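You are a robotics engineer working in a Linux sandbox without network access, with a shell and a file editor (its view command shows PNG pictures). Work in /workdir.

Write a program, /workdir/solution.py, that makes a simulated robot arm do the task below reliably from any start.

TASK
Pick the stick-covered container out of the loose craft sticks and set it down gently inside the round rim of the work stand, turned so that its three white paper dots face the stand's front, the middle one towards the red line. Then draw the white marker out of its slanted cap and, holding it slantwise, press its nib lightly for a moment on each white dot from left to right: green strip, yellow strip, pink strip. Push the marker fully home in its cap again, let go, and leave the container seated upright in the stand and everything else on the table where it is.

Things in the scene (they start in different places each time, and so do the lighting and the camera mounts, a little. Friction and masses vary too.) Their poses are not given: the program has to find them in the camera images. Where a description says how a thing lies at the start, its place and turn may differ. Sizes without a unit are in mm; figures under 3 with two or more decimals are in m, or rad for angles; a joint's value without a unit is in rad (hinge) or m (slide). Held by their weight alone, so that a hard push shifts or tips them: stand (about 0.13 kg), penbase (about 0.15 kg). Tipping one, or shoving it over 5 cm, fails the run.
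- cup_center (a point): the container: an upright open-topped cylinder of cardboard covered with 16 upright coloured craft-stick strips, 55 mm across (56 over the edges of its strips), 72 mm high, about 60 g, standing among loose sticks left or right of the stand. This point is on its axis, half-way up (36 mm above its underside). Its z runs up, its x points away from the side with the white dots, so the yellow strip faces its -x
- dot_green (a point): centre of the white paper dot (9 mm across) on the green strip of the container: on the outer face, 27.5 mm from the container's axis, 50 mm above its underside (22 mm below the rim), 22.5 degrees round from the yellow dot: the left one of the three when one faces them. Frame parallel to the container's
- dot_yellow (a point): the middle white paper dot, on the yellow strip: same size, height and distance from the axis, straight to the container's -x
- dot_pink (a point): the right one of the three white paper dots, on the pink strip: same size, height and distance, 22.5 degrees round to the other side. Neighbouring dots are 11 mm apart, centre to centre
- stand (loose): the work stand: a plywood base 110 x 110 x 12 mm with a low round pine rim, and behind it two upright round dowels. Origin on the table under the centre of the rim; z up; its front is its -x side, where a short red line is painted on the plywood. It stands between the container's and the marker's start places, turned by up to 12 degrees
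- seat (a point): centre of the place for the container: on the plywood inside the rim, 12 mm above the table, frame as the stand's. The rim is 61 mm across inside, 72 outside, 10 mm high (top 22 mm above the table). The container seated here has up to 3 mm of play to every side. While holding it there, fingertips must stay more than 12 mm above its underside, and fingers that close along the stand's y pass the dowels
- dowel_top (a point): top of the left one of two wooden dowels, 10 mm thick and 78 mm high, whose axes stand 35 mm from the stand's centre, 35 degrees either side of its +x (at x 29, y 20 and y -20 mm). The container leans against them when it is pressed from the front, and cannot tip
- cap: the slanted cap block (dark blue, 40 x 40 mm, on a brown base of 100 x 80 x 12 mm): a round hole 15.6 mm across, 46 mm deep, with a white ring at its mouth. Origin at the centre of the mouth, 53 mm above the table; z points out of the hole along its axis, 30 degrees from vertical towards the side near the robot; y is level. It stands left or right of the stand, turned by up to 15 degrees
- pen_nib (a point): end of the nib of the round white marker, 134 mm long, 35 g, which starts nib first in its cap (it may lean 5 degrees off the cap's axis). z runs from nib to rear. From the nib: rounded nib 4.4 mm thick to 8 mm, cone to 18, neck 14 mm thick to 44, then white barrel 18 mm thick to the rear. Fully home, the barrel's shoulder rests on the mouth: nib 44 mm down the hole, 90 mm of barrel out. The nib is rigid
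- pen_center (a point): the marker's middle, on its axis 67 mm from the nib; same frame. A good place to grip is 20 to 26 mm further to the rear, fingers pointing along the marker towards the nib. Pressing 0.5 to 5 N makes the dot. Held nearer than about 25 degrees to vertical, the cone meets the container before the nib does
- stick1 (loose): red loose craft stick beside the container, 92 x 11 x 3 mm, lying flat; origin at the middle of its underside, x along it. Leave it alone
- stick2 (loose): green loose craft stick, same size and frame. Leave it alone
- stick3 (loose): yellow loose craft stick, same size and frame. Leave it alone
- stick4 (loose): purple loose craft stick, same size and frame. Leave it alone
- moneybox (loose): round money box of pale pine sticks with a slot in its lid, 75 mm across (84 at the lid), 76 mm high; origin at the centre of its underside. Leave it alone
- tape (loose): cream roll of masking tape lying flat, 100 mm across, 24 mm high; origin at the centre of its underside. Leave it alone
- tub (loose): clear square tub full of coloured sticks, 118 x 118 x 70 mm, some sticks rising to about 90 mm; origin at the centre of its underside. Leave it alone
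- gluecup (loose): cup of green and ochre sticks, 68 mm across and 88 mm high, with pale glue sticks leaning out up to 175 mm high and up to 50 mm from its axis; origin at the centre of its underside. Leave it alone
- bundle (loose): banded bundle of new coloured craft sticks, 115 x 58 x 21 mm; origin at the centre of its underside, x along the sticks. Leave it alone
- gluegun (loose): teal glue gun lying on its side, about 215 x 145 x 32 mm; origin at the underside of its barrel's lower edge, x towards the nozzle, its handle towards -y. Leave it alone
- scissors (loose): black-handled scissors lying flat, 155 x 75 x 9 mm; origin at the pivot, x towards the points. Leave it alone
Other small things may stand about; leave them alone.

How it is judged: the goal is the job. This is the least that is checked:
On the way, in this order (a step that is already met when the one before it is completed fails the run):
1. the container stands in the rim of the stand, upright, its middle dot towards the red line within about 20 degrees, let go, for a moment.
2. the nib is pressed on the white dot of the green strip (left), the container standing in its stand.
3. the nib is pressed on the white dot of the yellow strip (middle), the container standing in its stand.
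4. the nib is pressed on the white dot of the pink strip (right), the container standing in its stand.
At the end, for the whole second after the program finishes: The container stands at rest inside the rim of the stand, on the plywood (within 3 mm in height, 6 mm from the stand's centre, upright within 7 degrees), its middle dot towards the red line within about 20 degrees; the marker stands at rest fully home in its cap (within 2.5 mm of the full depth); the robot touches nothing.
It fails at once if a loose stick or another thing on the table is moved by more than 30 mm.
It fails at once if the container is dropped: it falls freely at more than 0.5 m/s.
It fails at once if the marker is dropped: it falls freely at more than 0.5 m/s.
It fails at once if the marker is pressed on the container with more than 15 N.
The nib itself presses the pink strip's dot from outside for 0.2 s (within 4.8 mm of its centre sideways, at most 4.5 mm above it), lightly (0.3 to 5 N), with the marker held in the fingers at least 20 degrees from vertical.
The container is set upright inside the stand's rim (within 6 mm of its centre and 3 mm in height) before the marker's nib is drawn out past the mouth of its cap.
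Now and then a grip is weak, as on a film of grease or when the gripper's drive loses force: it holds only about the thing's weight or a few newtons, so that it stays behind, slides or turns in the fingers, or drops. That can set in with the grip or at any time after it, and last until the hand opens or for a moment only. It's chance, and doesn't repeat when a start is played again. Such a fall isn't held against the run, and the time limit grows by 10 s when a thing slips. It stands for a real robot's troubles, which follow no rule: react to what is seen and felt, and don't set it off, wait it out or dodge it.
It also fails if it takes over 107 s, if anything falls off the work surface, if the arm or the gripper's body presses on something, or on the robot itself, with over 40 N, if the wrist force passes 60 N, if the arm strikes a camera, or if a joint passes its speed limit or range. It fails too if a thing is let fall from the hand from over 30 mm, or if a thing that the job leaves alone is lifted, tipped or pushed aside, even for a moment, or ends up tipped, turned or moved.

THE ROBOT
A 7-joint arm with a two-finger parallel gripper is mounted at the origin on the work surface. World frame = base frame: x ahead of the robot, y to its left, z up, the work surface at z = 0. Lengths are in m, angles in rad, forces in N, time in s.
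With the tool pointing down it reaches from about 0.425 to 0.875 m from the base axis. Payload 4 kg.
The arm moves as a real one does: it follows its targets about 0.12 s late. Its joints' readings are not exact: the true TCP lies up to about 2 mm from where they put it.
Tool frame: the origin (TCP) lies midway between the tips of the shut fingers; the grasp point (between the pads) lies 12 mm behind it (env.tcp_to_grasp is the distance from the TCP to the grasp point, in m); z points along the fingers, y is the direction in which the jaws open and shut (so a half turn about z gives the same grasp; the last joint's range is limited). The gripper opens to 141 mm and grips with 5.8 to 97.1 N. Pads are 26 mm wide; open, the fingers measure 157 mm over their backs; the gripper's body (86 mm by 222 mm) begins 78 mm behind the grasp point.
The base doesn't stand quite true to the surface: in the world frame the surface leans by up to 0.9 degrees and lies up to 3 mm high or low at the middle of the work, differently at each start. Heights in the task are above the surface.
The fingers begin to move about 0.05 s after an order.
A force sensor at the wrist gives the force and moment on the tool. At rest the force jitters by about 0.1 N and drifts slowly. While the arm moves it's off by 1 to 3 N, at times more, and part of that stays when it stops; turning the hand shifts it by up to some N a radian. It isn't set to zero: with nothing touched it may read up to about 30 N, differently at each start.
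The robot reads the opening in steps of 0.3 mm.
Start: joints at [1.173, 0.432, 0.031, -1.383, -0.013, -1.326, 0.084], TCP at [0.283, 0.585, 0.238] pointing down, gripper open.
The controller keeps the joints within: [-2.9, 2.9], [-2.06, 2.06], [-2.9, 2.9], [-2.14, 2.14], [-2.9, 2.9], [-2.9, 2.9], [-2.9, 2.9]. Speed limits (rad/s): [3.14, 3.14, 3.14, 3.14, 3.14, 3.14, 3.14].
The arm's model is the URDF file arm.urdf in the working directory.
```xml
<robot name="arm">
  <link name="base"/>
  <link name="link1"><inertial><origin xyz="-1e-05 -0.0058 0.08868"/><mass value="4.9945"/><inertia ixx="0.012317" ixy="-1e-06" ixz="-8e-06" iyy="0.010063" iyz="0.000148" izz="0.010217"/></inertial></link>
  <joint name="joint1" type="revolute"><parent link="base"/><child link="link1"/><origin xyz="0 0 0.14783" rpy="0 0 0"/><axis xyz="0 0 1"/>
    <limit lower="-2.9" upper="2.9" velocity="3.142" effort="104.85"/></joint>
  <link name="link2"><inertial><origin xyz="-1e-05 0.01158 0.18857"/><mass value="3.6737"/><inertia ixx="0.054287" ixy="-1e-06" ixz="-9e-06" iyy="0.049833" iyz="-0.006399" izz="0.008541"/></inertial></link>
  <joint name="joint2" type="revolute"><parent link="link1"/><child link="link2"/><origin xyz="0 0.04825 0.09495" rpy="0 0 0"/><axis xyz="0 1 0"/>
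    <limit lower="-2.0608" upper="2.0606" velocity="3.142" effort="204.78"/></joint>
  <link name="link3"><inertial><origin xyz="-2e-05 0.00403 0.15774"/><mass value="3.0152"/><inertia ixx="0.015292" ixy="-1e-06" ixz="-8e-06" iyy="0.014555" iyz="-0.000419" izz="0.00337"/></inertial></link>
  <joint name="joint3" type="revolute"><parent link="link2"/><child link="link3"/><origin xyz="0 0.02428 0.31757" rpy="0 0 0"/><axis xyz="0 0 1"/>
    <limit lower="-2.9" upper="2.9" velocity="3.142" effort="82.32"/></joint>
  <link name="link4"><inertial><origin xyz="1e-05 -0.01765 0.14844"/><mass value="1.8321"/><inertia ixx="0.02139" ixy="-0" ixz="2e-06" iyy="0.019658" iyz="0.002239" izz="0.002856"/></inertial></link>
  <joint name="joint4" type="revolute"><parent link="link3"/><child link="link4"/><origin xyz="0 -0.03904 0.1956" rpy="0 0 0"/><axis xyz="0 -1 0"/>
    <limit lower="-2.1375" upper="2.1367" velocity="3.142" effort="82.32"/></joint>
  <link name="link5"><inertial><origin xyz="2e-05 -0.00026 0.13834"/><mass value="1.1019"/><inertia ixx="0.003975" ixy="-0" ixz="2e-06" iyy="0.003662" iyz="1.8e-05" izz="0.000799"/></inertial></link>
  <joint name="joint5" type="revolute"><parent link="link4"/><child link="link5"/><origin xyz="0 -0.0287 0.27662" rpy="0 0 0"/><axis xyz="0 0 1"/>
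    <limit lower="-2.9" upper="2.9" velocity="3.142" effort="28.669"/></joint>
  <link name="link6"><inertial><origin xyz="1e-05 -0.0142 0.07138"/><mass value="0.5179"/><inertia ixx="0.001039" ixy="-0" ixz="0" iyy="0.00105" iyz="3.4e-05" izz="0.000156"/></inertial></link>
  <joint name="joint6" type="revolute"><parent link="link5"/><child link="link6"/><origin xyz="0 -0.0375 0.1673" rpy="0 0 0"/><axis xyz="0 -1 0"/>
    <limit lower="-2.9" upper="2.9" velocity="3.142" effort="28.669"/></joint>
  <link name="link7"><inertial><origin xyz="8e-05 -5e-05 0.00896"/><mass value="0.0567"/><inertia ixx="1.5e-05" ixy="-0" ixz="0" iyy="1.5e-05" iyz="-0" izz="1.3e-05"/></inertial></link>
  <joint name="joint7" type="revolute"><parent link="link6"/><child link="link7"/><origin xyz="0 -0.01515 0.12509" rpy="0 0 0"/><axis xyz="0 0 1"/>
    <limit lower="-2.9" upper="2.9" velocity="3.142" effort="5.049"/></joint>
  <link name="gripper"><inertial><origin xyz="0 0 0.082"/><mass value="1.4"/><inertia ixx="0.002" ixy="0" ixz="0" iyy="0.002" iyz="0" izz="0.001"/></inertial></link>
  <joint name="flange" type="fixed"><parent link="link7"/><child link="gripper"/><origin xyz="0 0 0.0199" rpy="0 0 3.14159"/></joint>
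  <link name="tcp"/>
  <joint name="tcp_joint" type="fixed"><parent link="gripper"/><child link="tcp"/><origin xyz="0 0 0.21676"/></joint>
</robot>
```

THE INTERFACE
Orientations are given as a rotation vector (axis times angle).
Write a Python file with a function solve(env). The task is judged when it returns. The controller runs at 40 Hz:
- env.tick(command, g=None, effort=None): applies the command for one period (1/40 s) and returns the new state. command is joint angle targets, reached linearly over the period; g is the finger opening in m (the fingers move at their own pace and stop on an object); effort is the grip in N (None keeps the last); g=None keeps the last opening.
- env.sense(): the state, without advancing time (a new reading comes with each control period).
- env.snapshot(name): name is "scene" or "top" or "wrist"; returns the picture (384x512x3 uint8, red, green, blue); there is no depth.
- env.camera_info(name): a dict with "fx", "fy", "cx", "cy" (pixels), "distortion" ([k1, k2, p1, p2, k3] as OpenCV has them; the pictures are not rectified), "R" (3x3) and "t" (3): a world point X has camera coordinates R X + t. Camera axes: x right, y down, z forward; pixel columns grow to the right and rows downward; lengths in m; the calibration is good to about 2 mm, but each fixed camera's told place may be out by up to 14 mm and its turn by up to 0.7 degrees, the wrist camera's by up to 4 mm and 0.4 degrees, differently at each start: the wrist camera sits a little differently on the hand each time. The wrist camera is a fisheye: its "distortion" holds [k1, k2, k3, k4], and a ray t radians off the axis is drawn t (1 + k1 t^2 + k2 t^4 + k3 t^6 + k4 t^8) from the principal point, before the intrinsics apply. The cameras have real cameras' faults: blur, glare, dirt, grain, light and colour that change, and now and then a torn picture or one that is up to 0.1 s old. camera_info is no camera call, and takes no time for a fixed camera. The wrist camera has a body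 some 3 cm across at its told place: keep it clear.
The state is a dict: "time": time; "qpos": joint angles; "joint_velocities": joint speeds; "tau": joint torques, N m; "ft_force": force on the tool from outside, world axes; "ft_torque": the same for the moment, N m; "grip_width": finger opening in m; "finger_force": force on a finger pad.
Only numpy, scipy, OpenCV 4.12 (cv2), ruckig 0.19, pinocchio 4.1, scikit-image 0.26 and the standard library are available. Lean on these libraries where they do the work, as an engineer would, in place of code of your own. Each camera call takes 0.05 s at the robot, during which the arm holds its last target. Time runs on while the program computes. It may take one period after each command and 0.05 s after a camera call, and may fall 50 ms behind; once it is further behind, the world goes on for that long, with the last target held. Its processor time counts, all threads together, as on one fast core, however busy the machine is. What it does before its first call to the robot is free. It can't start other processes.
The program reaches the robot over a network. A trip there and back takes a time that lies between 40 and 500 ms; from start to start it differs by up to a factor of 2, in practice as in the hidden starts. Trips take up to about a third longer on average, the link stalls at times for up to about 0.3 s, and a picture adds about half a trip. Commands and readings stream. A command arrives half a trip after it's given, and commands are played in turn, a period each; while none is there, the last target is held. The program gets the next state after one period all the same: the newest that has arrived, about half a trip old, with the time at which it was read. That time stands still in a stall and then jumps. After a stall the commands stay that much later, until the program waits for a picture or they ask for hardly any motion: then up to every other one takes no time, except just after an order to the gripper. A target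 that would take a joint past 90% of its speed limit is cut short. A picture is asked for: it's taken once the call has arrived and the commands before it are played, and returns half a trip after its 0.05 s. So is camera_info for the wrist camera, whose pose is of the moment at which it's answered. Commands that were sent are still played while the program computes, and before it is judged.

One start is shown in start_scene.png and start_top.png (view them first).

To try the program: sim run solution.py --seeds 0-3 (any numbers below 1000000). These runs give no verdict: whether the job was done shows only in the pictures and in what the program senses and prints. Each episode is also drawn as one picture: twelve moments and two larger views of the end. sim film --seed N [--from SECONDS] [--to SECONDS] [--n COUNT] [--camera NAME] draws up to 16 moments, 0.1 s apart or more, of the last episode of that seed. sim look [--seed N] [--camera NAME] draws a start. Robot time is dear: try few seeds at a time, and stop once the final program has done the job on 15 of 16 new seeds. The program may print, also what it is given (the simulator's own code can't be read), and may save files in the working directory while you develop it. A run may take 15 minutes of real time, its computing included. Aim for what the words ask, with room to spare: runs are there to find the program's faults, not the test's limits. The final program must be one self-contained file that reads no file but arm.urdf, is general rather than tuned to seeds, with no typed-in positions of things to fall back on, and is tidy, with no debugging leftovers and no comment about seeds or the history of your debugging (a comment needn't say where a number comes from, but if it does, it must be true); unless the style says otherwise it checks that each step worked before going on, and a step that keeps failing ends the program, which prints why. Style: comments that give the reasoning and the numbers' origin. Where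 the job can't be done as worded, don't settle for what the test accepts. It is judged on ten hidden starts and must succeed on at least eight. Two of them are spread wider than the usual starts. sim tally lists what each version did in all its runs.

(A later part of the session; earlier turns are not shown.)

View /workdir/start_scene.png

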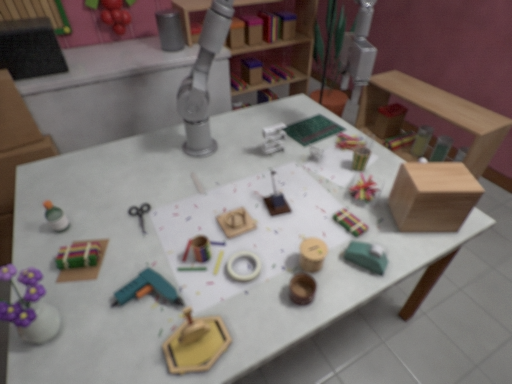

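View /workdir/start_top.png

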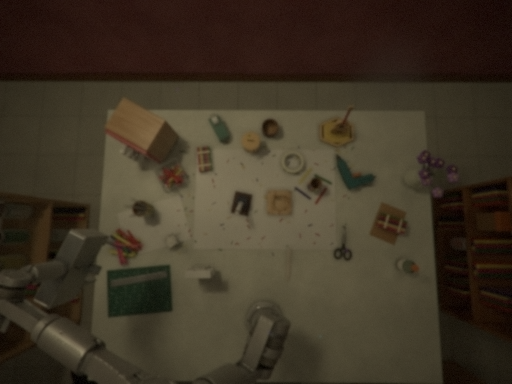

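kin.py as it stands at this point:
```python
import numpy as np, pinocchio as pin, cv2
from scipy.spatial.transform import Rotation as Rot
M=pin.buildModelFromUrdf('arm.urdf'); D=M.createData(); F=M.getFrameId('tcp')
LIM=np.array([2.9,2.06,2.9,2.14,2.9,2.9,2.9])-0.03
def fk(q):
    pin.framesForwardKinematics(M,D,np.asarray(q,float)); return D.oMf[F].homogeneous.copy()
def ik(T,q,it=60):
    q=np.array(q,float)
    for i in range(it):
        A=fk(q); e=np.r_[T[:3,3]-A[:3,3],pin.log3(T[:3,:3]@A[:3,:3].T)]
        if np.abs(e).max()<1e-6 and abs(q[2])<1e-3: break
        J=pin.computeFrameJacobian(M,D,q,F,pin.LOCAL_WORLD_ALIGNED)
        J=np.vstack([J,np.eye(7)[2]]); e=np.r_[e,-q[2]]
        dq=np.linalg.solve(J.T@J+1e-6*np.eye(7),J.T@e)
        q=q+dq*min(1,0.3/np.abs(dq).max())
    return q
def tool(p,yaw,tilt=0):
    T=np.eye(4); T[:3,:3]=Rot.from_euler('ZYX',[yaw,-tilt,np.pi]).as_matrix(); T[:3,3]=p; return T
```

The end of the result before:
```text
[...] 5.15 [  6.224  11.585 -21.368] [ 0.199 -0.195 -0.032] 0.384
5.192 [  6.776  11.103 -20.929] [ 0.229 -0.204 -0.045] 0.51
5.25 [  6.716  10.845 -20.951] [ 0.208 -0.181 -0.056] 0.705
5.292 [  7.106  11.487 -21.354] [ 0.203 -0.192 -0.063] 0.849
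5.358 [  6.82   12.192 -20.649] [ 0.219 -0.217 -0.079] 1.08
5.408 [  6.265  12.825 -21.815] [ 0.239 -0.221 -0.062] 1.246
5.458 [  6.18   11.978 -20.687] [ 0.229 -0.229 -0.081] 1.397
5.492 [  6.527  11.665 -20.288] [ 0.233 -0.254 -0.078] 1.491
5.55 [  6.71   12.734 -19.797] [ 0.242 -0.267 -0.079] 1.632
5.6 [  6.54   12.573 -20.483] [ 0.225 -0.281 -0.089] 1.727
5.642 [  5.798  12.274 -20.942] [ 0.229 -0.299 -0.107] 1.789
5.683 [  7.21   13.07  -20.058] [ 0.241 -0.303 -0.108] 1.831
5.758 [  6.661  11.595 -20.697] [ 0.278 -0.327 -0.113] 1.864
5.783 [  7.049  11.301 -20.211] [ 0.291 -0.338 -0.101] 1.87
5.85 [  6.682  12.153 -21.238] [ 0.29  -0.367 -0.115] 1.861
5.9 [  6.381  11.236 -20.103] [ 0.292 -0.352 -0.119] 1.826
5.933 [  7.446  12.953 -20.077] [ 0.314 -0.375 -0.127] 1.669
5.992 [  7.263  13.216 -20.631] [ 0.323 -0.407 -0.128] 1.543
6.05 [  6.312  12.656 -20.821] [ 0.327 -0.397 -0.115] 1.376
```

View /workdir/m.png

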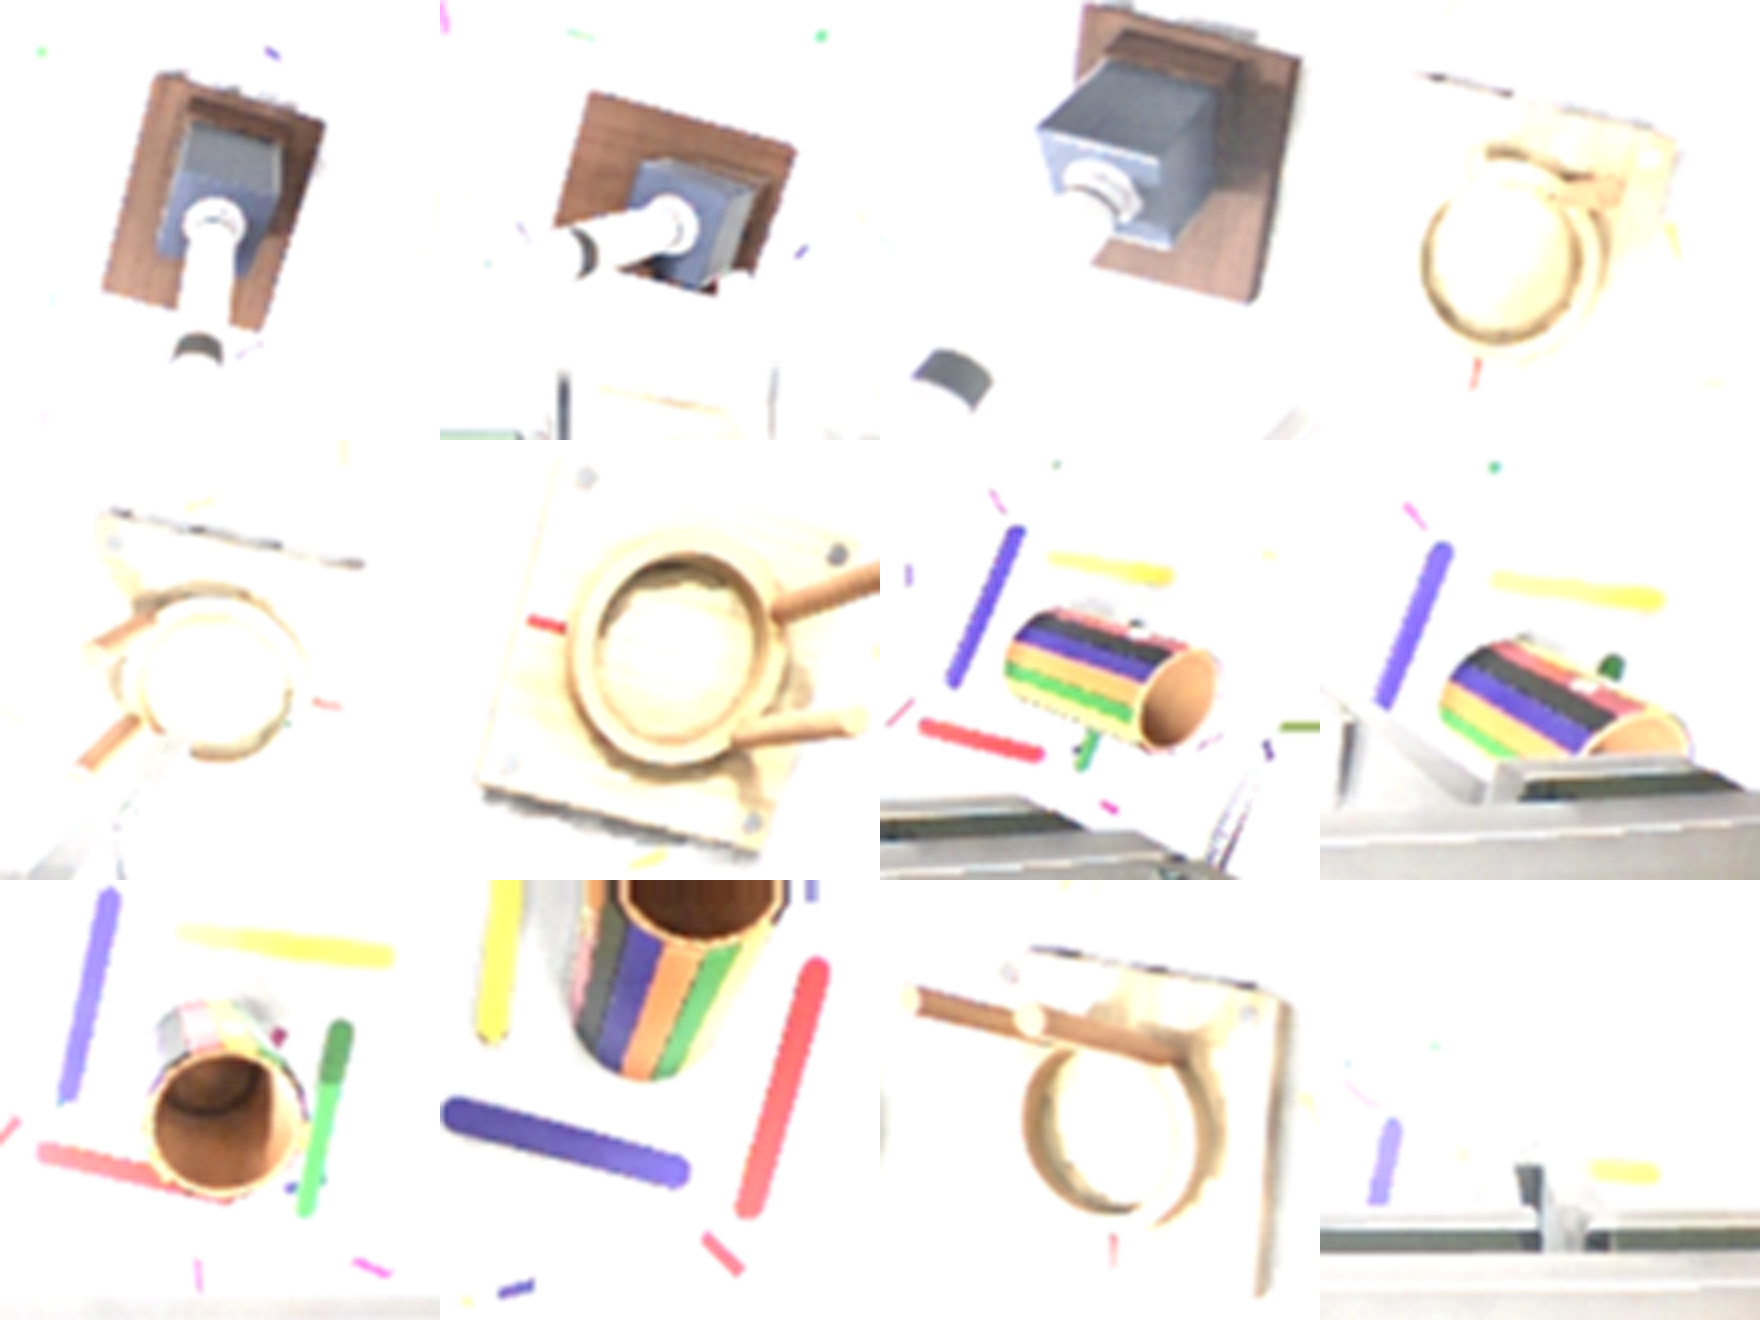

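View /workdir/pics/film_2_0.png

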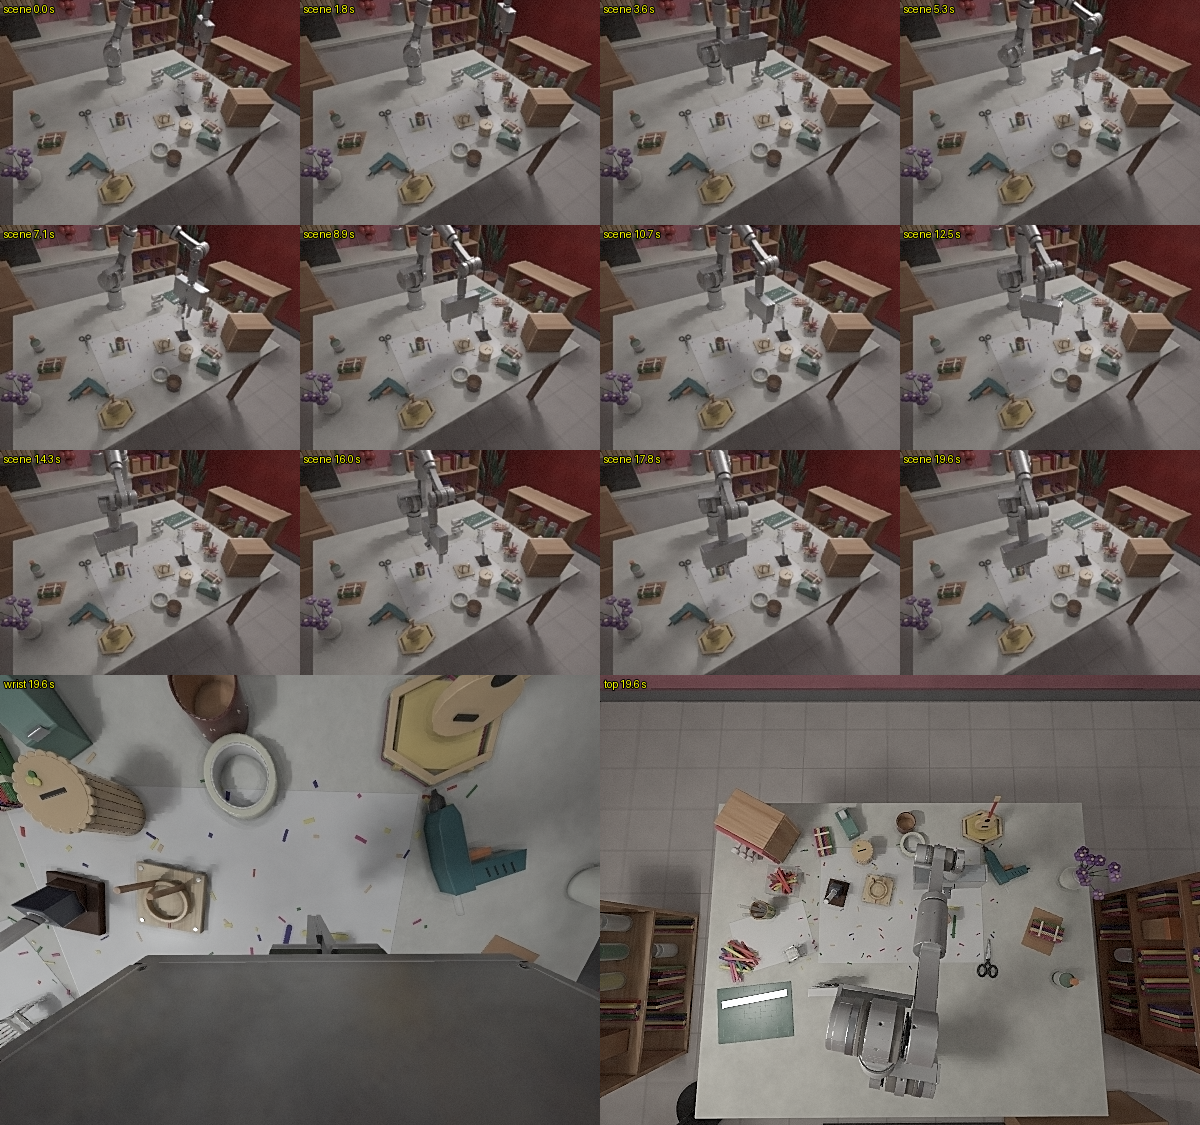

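```bash
cd /workdir; python3 -c "
from kin import *
import pickle
out,log=pickle.load(open('data/p1.pk','rb'))
np.set_printoptions(precision=2,suppress=True,linewidth=200)
for i,(q,s) in enumerate(log):
  if 92<i<120 or 140<i<175 or 215<i<250: print(i,round(s['time'],3),(s['qpos']-q)*1e3,(fk(s['qpos'])-fk(q))[:3,3]*1e3,round(s['grip_width'],4))
"; python3 -c "
import cv2,numpy as np
I=[cv2.resize(cv2.imread(f'/workdir/pics/look_{i}.png')[90:300,90:400],None,fx=1.5,fy=1.5,interpolation=cv2.INTER_CUBIC) for i in [1,3,5,7]+list(range(10,22))]
I=[np.clip(i*(170/np.median(i)),0,255) for i in I]
cv2.imwrite('/workdir/m.png',np.vstack([np.hstack(I[k:k+4]) for k in (0,4,8,12)]))"
```

View /workdir/m.png

```text
93 2.683 [ 8.36  2.09 -8.46  9.84 -0.49 -9.53 -0.28] [ 0.51 -0.08  3.39] 0.1406
94 2.708 [ 3.99  1.02 -8.38  8.13 -0.45 -8.38 -0.11] [ 0.1  -2.25  3.18] 0.1406
95 2.733 [ 1.21  0.33 -8.2   6.81 -0.38 -7.21 -0.  ] [-0.11 -3.55  2.94] 0.1406
96 2.758 [-0.5  -0.06 -7.7   5.75 -0.35 -6.18  0.06] [-0.21 -4.15  2.67] 0.1406
97 2.783 [-1.39 -0.27 -6.94  4.91 -0.29 -5.3   0.1 ] [-0.23 -4.21  2.39] 0.1406
98 2.808 [-1.72 -0.36 -5.98  4.22 -0.24 -4.55  0.12] [-0.2  -3.89  2.11] 0.1406
99 3.208 [ 2.08 -0.37  3.09  0.43  0.79  2.22 -1.13] [1.15 2.95 0.29] 0.1406
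100 3.258 [ 2.22 -0.41  2.9   0.31  0.77  2.15 -1.28] [1.06 2.91 0.26] 0.1406
101 3.283 [ 1.66 -0.82  2.66  0.37  0.78  1.65 -2.18] [0.86 2.5  0.49] 0.1406
102 3.308 [-0.22 -1.8   2.41  0.62  0.78  0.4  -4.48] [0.45 1.39 1.09] 0.1406
103 3.333 [-3.93 -3.59  2.17  1.06  0.78 -1.89 -8.66] [-0.27 -0.66  2.18] 0.1406
104 3.358 [ -9.96  -6.38   2.05   1.75   0.8   -5.4  -15.1 ] [-1.35 -3.85  3.87] 0.1406
105 3.383 [-18.95 -10.22   2.1    2.79   0.88 -10.37 -24.03] [-2.78 -8.5   6.24] 0.1406
106 3.4 [-30.68 -15.16   2.     4.11   0.83 -16.71 -35.53] [ -4.53 -14.72   9.3 ] 0.1406
107 3.425 [-45.14 -21.24   1.64   5.7    0.77 -24.46 -49.68] [ -6.58 -22.56  13.06] 0.1406
108 3.45 [-62.1  -28.45   1.28   7.64   0.77 -33.7  -65.95] [ -8.81 -31.78  17.57] 0.1406
109 3.475 [-81.37 -36.72   1.     9.81   0.75 -44.11 -84.37] [-11.08 -42.29  22.72] 0.1406
110 3.492 [-102.74  -45.9     0.85   12.19    0.76  -55.76 -105.01] [-13.34 -53.95  28.45] 0.1406
111 3.517 [-125.93  -55.9     0.68   14.64    0.76  -68.46 -126.55] [-15.48 -66.75  34.67] 0.1406
112 3.558 [-150.01  -65.93    0.24   17.19    0.67  -82.62 -145.99] [-17.56 -80.37  41.  ] 0.1406
113 3.583 [-172.3   -75.19   -3.21   20.      0.69  -96.84 -167.24] [-19.11 -94.69  47.15] 0.1406
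114 3.617 [-190.87  -82.91   -7.86   21.33   -2.42 -106.24 -182.92] [ -18.84 -108.87   52.11] 0.1406
115 3.633 [-211.83  -91.9    -8.42   23.65   -7.22 -117.6  -201.22] [ -17.92 -122.9    58.22] 0.1406
116 3.658 [-227.81  -98.71   -8.72   25.81   -6.53 -125.3  -218.37] [ -15.42 -132.27   62.89] 0.1406
117 3.683 [-240.41 -104.29   -8.42   27.38   -5.83 -131.89 -231.5 ] [ -12.37 -139.57   66.7 ] 0.1406
118 3.708 [-250.28 -108.49   -8.51   28.68   -1.46 -136.77 -242.89] [  -8.88 -144.25   69.51] 0.1406
119 3.733 [-256.27 -111.11   -8.26   29.22   -1.54 -140.22 -248.73] [  -4.97 -148.18   71.42] 0.1406
141 4.275 [-2.68 -3.83  0.44  0.19  1.77 -2.82 -4.84] [-0.28 -0.98  2.12] 0.1406
142 4.3 [-1.65 -3.24  0.35  0.16  1.71 -2.03 -3.3 ] [-0.32 -0.42  1.79] 0.1406
143 4.325 [-1.1  -2.81  0.29  0.16  1.67 -1.49 -2.23] [-0.31 -0.09  1.55] 0.1406
144 4.7 [-0.71 -0.45  0.23  0.17  0.21 -0.08  0.03] [ 0.18 -0.12  0.3 ] 0.1406
145 4.725 [-0.69 -0.39  0.24  0.16  0.2  -0.07  0.08] [ 0.17 -0.12  0.26] 0.1406
146 4.75 [-0.69 -0.35  0.24  0.14  0.19 -0.06  0.5 ] [ 0.16 -0.12  0.23] 0.1406
147 4.775 [-0.66 -0.35  0.24  0.07  0.17 -0.04  1.57] [ 0.14 -0.13  0.21] 0.1406
148 4.8 [-0.61 -0.41  0.23 -0.06  0.14 -0.02  3.61] [ 0.08 -0.15  0.19] 0.1406
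149 4.825 [-0.52 -0.55  0.24 -0.27  0.12  0.02  6.85] [-0.02 -0.16  0.19] 0.1406
150 4.85 [-0.39 -0.77  0.24 -0.56  0.11  0.07 11.52] [-0.17 -0.16  0.19] 0.1406
151 4.875 [-0.21 -1.08  0.24 -0.97  0.11  0.14 17.83] [-0.36 -0.17  0.21] 0.1406
152 4.9 [ 0.01 -1.5   0.23 -1.49  0.09  0.22 25.94] [-0.61 -0.19  0.24] 0.1401
153 4.925 [ 0.32 -2.02  0.22 -2.13  0.04  0.31 35.98] [-0.92 -0.21  0.28] 0.1383
154 4.95 [ 0.72 -2.65  0.23 -2.9   0.04  0.43 48.07] [-1.32 -0.19  0.33] 0.1357
155 4.975 [ 1.17 -3.38  0.25 -3.81  0.04  0.57 62.3 ] [-1.78 -0.16  0.38] 0.1329
156 5.0 [ 1.67 -4.21  0.24 -4.86  0.05  0.73 78.12] [-2.3  -0.17  0.43] 0.1295
157 5.017 [ 2.18 -5.16  0.24 -6.06  0.04  0.9  95.66] [-2.89 -0.2   0.49] 0.1275
158 5.017 [  2.76  -6.3    0.24  -7.4    0.04   1.11 116.62] [-3.54 -0.22  0.6 ] 0.1275
159 5.042 [  3.39  -7.43   0.23  -8.87   0.04   1.33 137.13] [-4.26 -0.26  0.65] 0.1241
160 5.075 [  4.08  -8.54   0.23 -10.5    0.03   1.58 157.35] [-5.07 -0.31  0.63] 0.1195
161 5.1 [  4.85  -9.76   0.23 -12.27   0.04   1.84 179.47] [-5.95 -0.34  0.62] 0.1158
162 5.15 [  5.67 -10.54   0.23 -14.17   0.04   2.14 193.3 ] [-6.92 -0.4   0.31] 0.1089
163 5.167 [  6.56 -11.9    0.17 -16.21   0.05   2.45 218.43] [-7.93 -0.47  0.28] 0.1066
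164 5.192 [  7.47 -13.11   0.07 -18.39   0.05   2.77 240.52] [-9.   -0.59  0.11] 0.1029
165 5.225 [  8.33 -14.05  -0.   -20.63   0.07   3.07 257.43] [-10.12  -0.75  -0.24] 0.0983
166 5.25 [  9.15 -15.14  -0.01 -22.65   0.07   3.14 278.42] [-11.2   -0.87  -0.41] 0.0947
167 5.275 [  9.9  -16.23  -0.01 -24.38   0.07   3.08 298.93] [-12.17  -0.96  -0.47] 0.0911
168 5.292 [ 10.74 -17.7   -0.02 -26.29   0.07   3.19 326.03] [-13.16  -1.    -0.38] 0.0888
169 5.317 [ 11.41 -18.79  -0.02 -27.71   0.06   3.27 345.83] [-13.92  -1.01  -0.31] 0.0851
170 5.358 [ 11.6  -18.87  -0.01 -27.91   0.06   3.6  347.08] [-13.95  -0.87  -0.33] 0.0792
171 5.383 [ 12.13 -19.76  -0.01 -28.97   0.05   4.04 363.45] [-14.4   -0.76  -0.22] 0.0756
172 5.408 [ 12.6  -20.59  -0.01 -29.94   0.06   4.47 378.65] [-14.8   -0.66  -0.11] 0.0722
173 5.433 [ 13.02 -21.34  -0.01 -30.83   0.05   4.92 392.59] [-15.15  -0.56  -0.01] 0.0686
174 5.458 [ 13.4  -22.02  -0.01 -31.63   0.05   5.37 405.16] [-15.45  -0.45   0.08] 0.065
216 6.492 [ 2.09 -0.02  0.03 -4.87  0.05  2.19  1.59] [-2.21  0.23 -1.94] 0.04
217 6.517 [ 1.92  0.02  0.03 -4.3   0.05  1.96  0.24] [-1.97  0.25 -1.74] 0.04
218 6.55 [ 1.7   0.04  0.03 -3.6   0.05  1.69 -0.82] [-1.66  0.28 -1.47] 0.04
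219 6.575 [ 1.54  0.04  0.03 -3.14  0.05  1.51 -1.26] [-1.45  0.28 -1.28] 0.04
220 6.6 [ 1.39  0.03  0.03 -2.73  0.05  1.34 -1.49] [-1.27  0.28 -1.11] 0.04
221 7.008 [-0.02  0.04  0.03 -0.25  0.05  0.19 -1.22] [-0.08 -0.02 -0.13] 0.04
222 7.033 [-0.02  0.04  0.03 -0.2   0.05  0.15 -1.19] [-0.06 -0.01 -0.11] 0.04
223 7.033 [ 0.1   0.08  0.03 -0.08  0.05  0.07 -1.8 ] [-0.06  0.07 -0.09] 0.04
224 7.05 [ 0.41  0.19  0.03  0.26  0.05 -0.15 -3.33] [-0.06  0.29 -0.02] 0.04
225 7.075 [ 0.98  0.4   0.03  0.88  0.06 -0.56 -6.22] [-0.05  0.7   0.11] 0.04
226 7.117 [  1.9    0.71   0.03   1.87   0.05  -1.22 -10.82] [-0.04  1.34  0.31] 0.04
227 7.142 [  3.23   1.16   0.03   3.23   0.05  -2.12 -17.52] [-0.05  2.26  0.59] 0.04
228 7.175 [  5.     1.77   0.03   5.05   0.05  -3.33 -26.47] [-0.05  3.5   0.95] 0.0402
229 7.2 [  7.25   2.54   0.04   7.35   0.06  -4.86 -37.79] [-0.06  5.06  1.4 ] 0.0415
230 7.225 [  9.99   3.49   0.05  10.17   0.06  -6.72 -51.45] [-0.05  6.97  1.95] 0.0439
231 7.25 [ 13.17   4.62   0.06  13.52   0.08  -8.95 -67.3 ] [-0.01  9.21  2.61] 0.0467
232 7.275 [ 16.78   5.93   0.07  17.43   0.09 -11.55 -85.28] [ 0.07 11.75  3.38] 0.0498
233 7.3 [  20.83    7.43    0.05   21.9     0.06  -14.52 -105.86] [ 0.22 14.57  4.26] 0.0531
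234 7.325 [  25.31    9.12    0.06   26.92    0.07  -17.85 -128.42] [ 0.41 17.73  5.24] 0.0565
235 7.342 [  30.39   10.98    0.1    32.48    0.09  -21.54 -153.88] [ 0.62 21.32  6.33] 0.0588
236 7.358 [  35.89   13.03    0.13   38.57    0.11  -25.58 -181.25] [ 0.9  25.2   7.52] 0.0611
237 7.383 [  41.33   15.21    0.17   45.01    0.11  -29.64 -208.02] [ 1.41 29.11  8.76] 0.0648
238 7.4 [  47.36   17.52    0.17   51.59    0.09  -33.58 -238.19] [ 1.93 33.36  9.99] 0.0671
239 7.425 [  52.95   20.03    0.16   57.78    0.09  -37.26 -266.1 ] [ 2.52 37.29 10.93] 0.0704
240 7.483 [  54.69   22.61    0.15   59.78    0.11  -38.41 -274.59] [ 2.92 38.4  10.16] 0.0787
241 7.492 [  61.83   25.27    0.13   66.98    0.1   -43.27 -310.96] [ 3.38 43.19 11.41] 0.08
242 7.517 [  66.93   27.52    0.14   72.12    0.1   -46.79 -336.91] [ 3.88 46.56 12.09] 0.0836
243 7.533 [  73.21   29.87    0.17   78.46    0.12  -50.94 -368.5 ] [ 4.53 50.78 13.18] 0.0859
244 7.558 [  78.05   31.71    0.22   83.32    0.14  -54.04 -392.4 ] [ 5.27 54.   13.98] 0.0895
245 7.6 [  78.98   32.23    0.2    84.27    0.12  -54.53 -396.5 ] [ 6.04 54.46 14.03] 0.0955
246 7.617 [  84.47   34.16    0.18   89.86    0.11  -58.23 -424.44] [ 6.94 58.04 15.06] 0.0978
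247 7.642 [  87.71   35.34    0.16   93.18    0.09  -60.43 -441.01] [ 7.84 60.03 15.65] 0.1014
248 7.675 [  88.19   35.57    0.15   93.7     0.1   -60.79 -443.59] [ 8.67 60.11 15.69] 0.106
249 7.7 [  90.29   36.32    0.14   95.85    0.09  -62.23 -454.44] [ 9.57 61.3  16.07] 0.1096
[ WARN:0@0.404] global loadsave.cpp:1063 imwrite_ Unsupported depth image for selected encoder is fallbacked to CV_8U.
```

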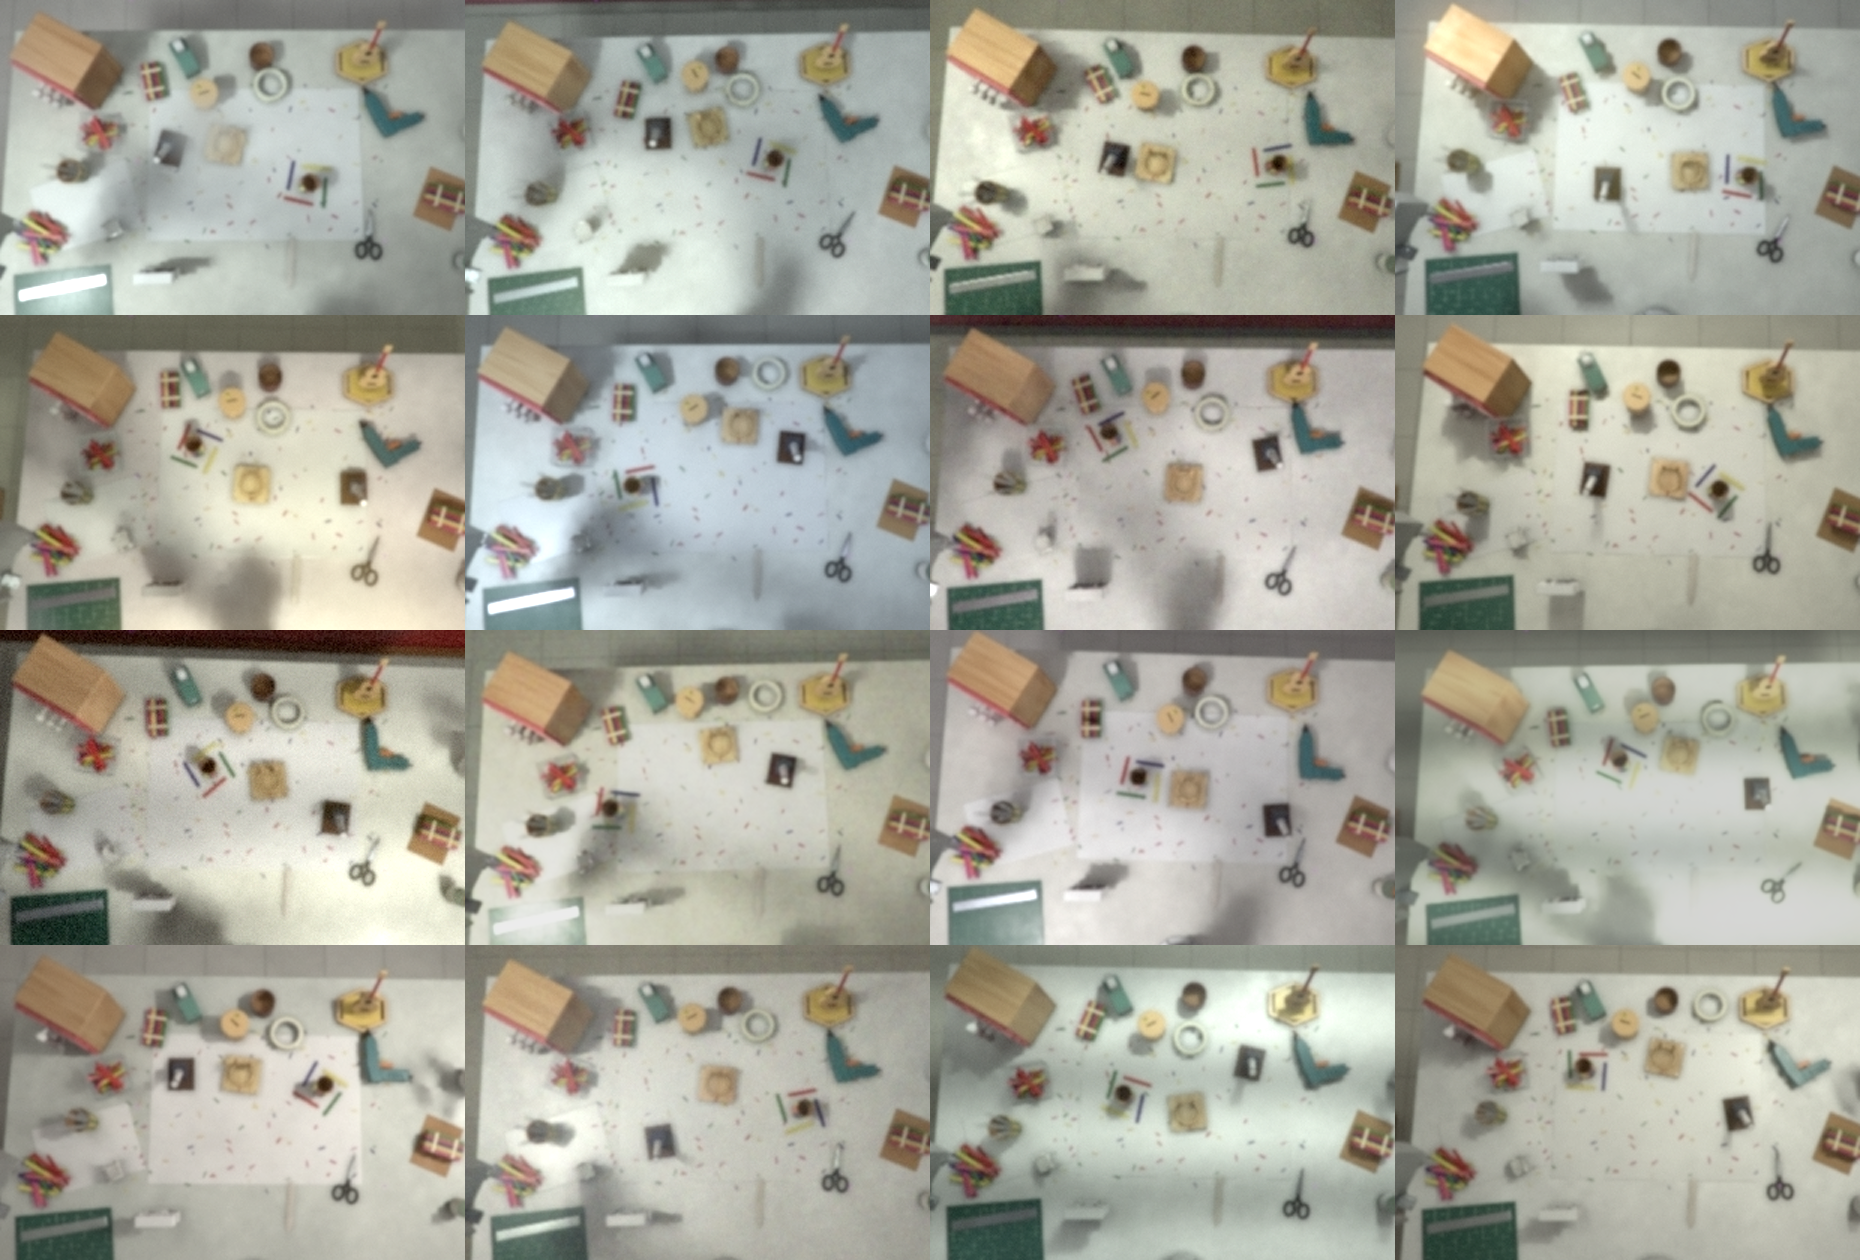

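```bash
cd /workdir; cat > top.py <<'E'
import numpy as np, cv2
from scipy import ndimage
def peaks(score, n, size):
    top = (score == ndimage.maximum_filter(score, size)) & (score > 0)
    ij = np.argwhere(top)
    return ij[np.argsort(-score[top])[:n]]

def overhead_candidates(image, info):
    step = 0.004
    xs, ys = np.arange(0.26, 0.96, step), np.arange(-0.58, 0.58, step)
    R, t = np.asarray(info["R"]), np.asarray(info["t"])
    K = np.array([[info["fx"], 0, info["cx"]], [0, info["fy"], info["cy"]], [0, 0, 1]])
    X, Y = np.meshgrid(xs, ys, indexing="ij")
    def plan(height):
        P = np.stack([X, Y, np.full_like(X, height)], -1).reshape(-1, 3) @ R.T + t
        uv = ((P / P[:, 2:]) @ K.T)[:, :2].reshape(*X.shape, 2).astype(np.float32)
        flat = cv2.remap(image, uv, None, cv2.INTER_LINEAR, borderMode=cv2.BORDER_REPLICATE)
        small = cv2.resize(flat, None, fx=0.25, fy=0.25, interpolation=cv2.INTER_AREA)
        table = ndimage.median_filter(ndimage.grey_closing(small, (9, 9, 1)), (5, 5, 1)).astype(np.float32)
        rel = flat / (cv2.resize(table, flat.shape[1::-1]) + 1)
        dark = np.clip(1 - rel.mean(2), 0, 1)
        tan = (rel[..., 0] - rel[..., 2]) / (rel.mean(2) + 0.3)
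        return dark.astype(np.float32), tan.astype(np.float32)
    def match(feature, inside, reach):
        n = int(reach / step)
        u, v = np.meshgrid(*[np.arange(-n, n + 1) * step] * 2, indexing="ij")
        best = -1
        for a in np.radians([-14, -7, 0, 7, 14]):
            shape = cv2.GaussianBlur(inside(u * np.cos(a) + v * np.sin(a), v * np.cos(a) - u * np.sin(a)).astype(np.float32), (0, 0), 1)
            padded = cv2.copyMakeBorder(feature, n, n, n, n, cv2.BORDER_REPLICATE)
            ncc = cv2.matchTemplate(padded, shape, cv2.TM_CCOEFF_NORMED)
            gain = cv2.matchTemplate(padded, shape, cv2.TM_CCOEFF) / (shape.var() * shape.size)
            best = np.maximum(best, ncc * np.clip(gain / 0.2, 0, 1))
        return best
    dark, tan = plan(0.012)
    dark_top, tan_top = plan(0.072)
    scores = dict(
        stand=match(tan * 1.5, lambda u, v: (abs(u) < 0.055) & (abs(v) < 0.055), 0.075),
        cap=match(dark * 0.6, lambda u, v: (abs(u) < 0.05) & (abs(v) < 0.04), 0.068),
        cup=match(dark_top * 0.6, lambda u, v: np.hypot(u, v) < 0.027, 0.048) * np.clip(cv2.blur(tan_top, (7, 7)) / 0.06, 0, 1))
    r = np.hypot(X, Y)
    reach = (r > 0.38) & (r < 0.86) & (X > 0.34) & (abs(Y) < 0.46)
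    return {k: [(s[i, j], np.array([xs[i], ys[j]])) for i, j in peaks(s * reach, 4, 15)] for k, s in scores.items()}
E
python3 -c "
from top import *
import time
info={'fx': 279.467, 'fy': 279.467, 'cx': 258.6, 'cy': 194.7,'R': np.array([[-0.013 , -0.9999, -0.0072],[-0.9912,  0.0138, -0.1319],[ 0.132 ,  0.0054, -0.9912]]), 't': np.array([0.0131, 0.5485, 1.1943])}
for s,i in enumerate([1,3,5,7]+list(range(10,22))):
  t=time.time();c=overhead_candidates(cv2.imread(f'pics/look_{i}.png')[...,::-1].copy(),info)
  print(s,round(time.time()-t,2),' | '.join(k+' '+' '.join('%.2f(%.2f,%.2f)'%(a,*p) for a,p in v[:3]) for k,v in c.items()))
"
```

```text
0 0.08 stand 0.76(0.75,0.15) 0.70(0.59,0.09) 0.68(0.63,0.46) | cap 0.88(0.58,0.26) 0.78(0.86,-0.02) 0.62(0.78,0.30) | cup 0.82(0.47,-0.16) 0.67(0.84,-0.02) 0.66(0.54,0.24)
1 0.08 stand 0.95(0.64,0.04) 0.72(0.80,0.08) 0.71(0.63,0.45) | cap 0.90(0.63,0.19) 0.84(0.86,-0.02) 0.80(0.64,0.45) | cup 0.88(0.54,-0.16) 0.58(0.82,-0.02) 0.57(0.64,0.16)
2 0.08 stand 0.95(0.54,0.09) 0.75(0.74,0.12) 0.70(0.64,0.46) | cap 0.88(0.55,0.21) 0.85(0.86,-0.04) 0.75(0.63,0.45) | cup 0.85(0.52,-0.26) 0.67(0.84,-0.02) 0.61(0.54,0.18)
3 0.07 stand 0.96(0.51,-0.12) 0.70(0.66,0.43) 0.69(0.80,0.04) | cap 0.89(0.48,0.13) 0.76(0.47,-0.30) 0.73(0.86,-0.07) | cup 0.82(0.49,-0.28) 0.61(0.45,0.10) 0.60(0.86,-0.06)
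4 0.08 stand 0.95(0.52,0.01) 0.74(0.77,0.07) 0.71(0.50,-0.29) | cap 0.93(0.51,-0.29) 0.91(0.85,-0.05) 0.78(0.66,0.19) | cup 0.80(0.63,0.18) 0.71(0.82,-0.05) 0.64(0.52,-0.28)
5 0.07 stand 0.96(0.70,-0.06) 0.75(0.75,0.08) 0.73(0.63,0.45) | cap 0.90(0.62,-0.22) 0.77(0.86,-0.03) 0.75(0.77,0.29) | cup 0.80(0.51,0.25) 0.66(0.84,-0.02) 0.56(0.59,-0.18)
6 0.07 stand 0.96(0.52,0.01) 0.75(0.78,0.09) 0.71(0.64,0.42) | cap 0.93(0.61,-0.25) 0.90(0.86,-0.03) 0.87(0.64,0.42) | cup 0.83(0.67,0.22) 0.73(0.83,-0.03) 0.57(0.57,-0.23)
7 0.07 stand 0.94(0.53,-0.06) 0.73(0.78,0.04) 0.64(0.65,0.42) | cap 0.89(0.85,-0.06) 0.88(0.53,0.16) 0.81(0.72,0.02) | cup 0.84(0.49,-0.19) 0.81(0.71,0.02) 0.76(0.85,-0.06)
8 0.08 stand 0.95(0.57,-0.04) 0.71(0.76,0.05) 0.62(0.78,0.31) | cap 0.93(0.46,-0.24) 0.86(0.86,-0.03) 0.70(0.75,0.30) | cup 0.83(0.61,0.14) 0.68(0.84,-0.03) 0.65(0.48,-0.22)
9 0.08 stand 0.96(0.68,0.00) 0.79(0.82,0.09) 0.58(0.74,0.32) | cap 0.91(0.60,-0.18) 0.73(0.85,-0.02) 0.58(0.84,0.18) | cup 0.80(0.49,0.31) 0.50(0.57,-0.15) 0.48(0.75,0.29)
10 0.07 stand 0.95(0.54,-0.01) 0.74(0.76,0.04) 0.72(0.65,0.45) | cap 0.90(0.45,-0.27) 0.83(0.65,0.45) 0.73(0.79,0.28) | cup 0.85(0.58,0.13) 0.71(0.75,0.27) 0.66(0.86,-0.03)
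11 0.07 stand 0.94(0.65,-0.09) 0.73(0.61,0.40) 0.61(0.76,0.02) | cap 0.95(0.53,-0.32) 0.80(0.86,-0.04) 0.63(0.74,0.28) | cup 0.70(0.63,0.09) 0.55(0.82,-0.04) 0.52(0.50,-0.29)
12 0.07 stand 0.95(0.64,0.04) 0.75(0.64,0.44) 0.65(0.79,0.31) | cap 0.87(0.64,0.22) 0.83(0.86,-0.02) 0.65(0.65,-0.35) | cup 0.81(0.59,-0.20) 0.68(0.84,-0.03) 0.60(0.82,-0.25)
13 0.08 stand 0.94(0.61,0.01) 0.77(0.82,0.08) 0.73(0.64,0.45) | cap 0.93(0.44,0.18) 0.66(0.66,-0.37) 0.64(0.54,-0.26) | cup 0.75(0.52,-0.24) 0.62(0.86,-0.02) 0.39(0.77,0.26)
14 0.08 stand 0.95(0.52,-0.00) 0.74(0.79,0.10) 0.65(0.62,0.46) | cap 0.90(0.67,-0.20) 0.67(0.86,-0.02) 0.63(0.56,0.20) | cup 0.85(0.57,0.18) 0.49(0.40,-0.46) 0.48(0.63,-0.16)
15 0.08 stand 0.95(0.69,-0.04) 0.76(0.80,0.08) 0.74(0.64,0.44) | cap 0.93(0.52,-0.26) 0.84(0.86,-0.04) 0.78(0.66,0.22) | cup 0.81(0.65,0.19) 0.66(0.86,-0.06) 0.63(0.49,-0.24)
```

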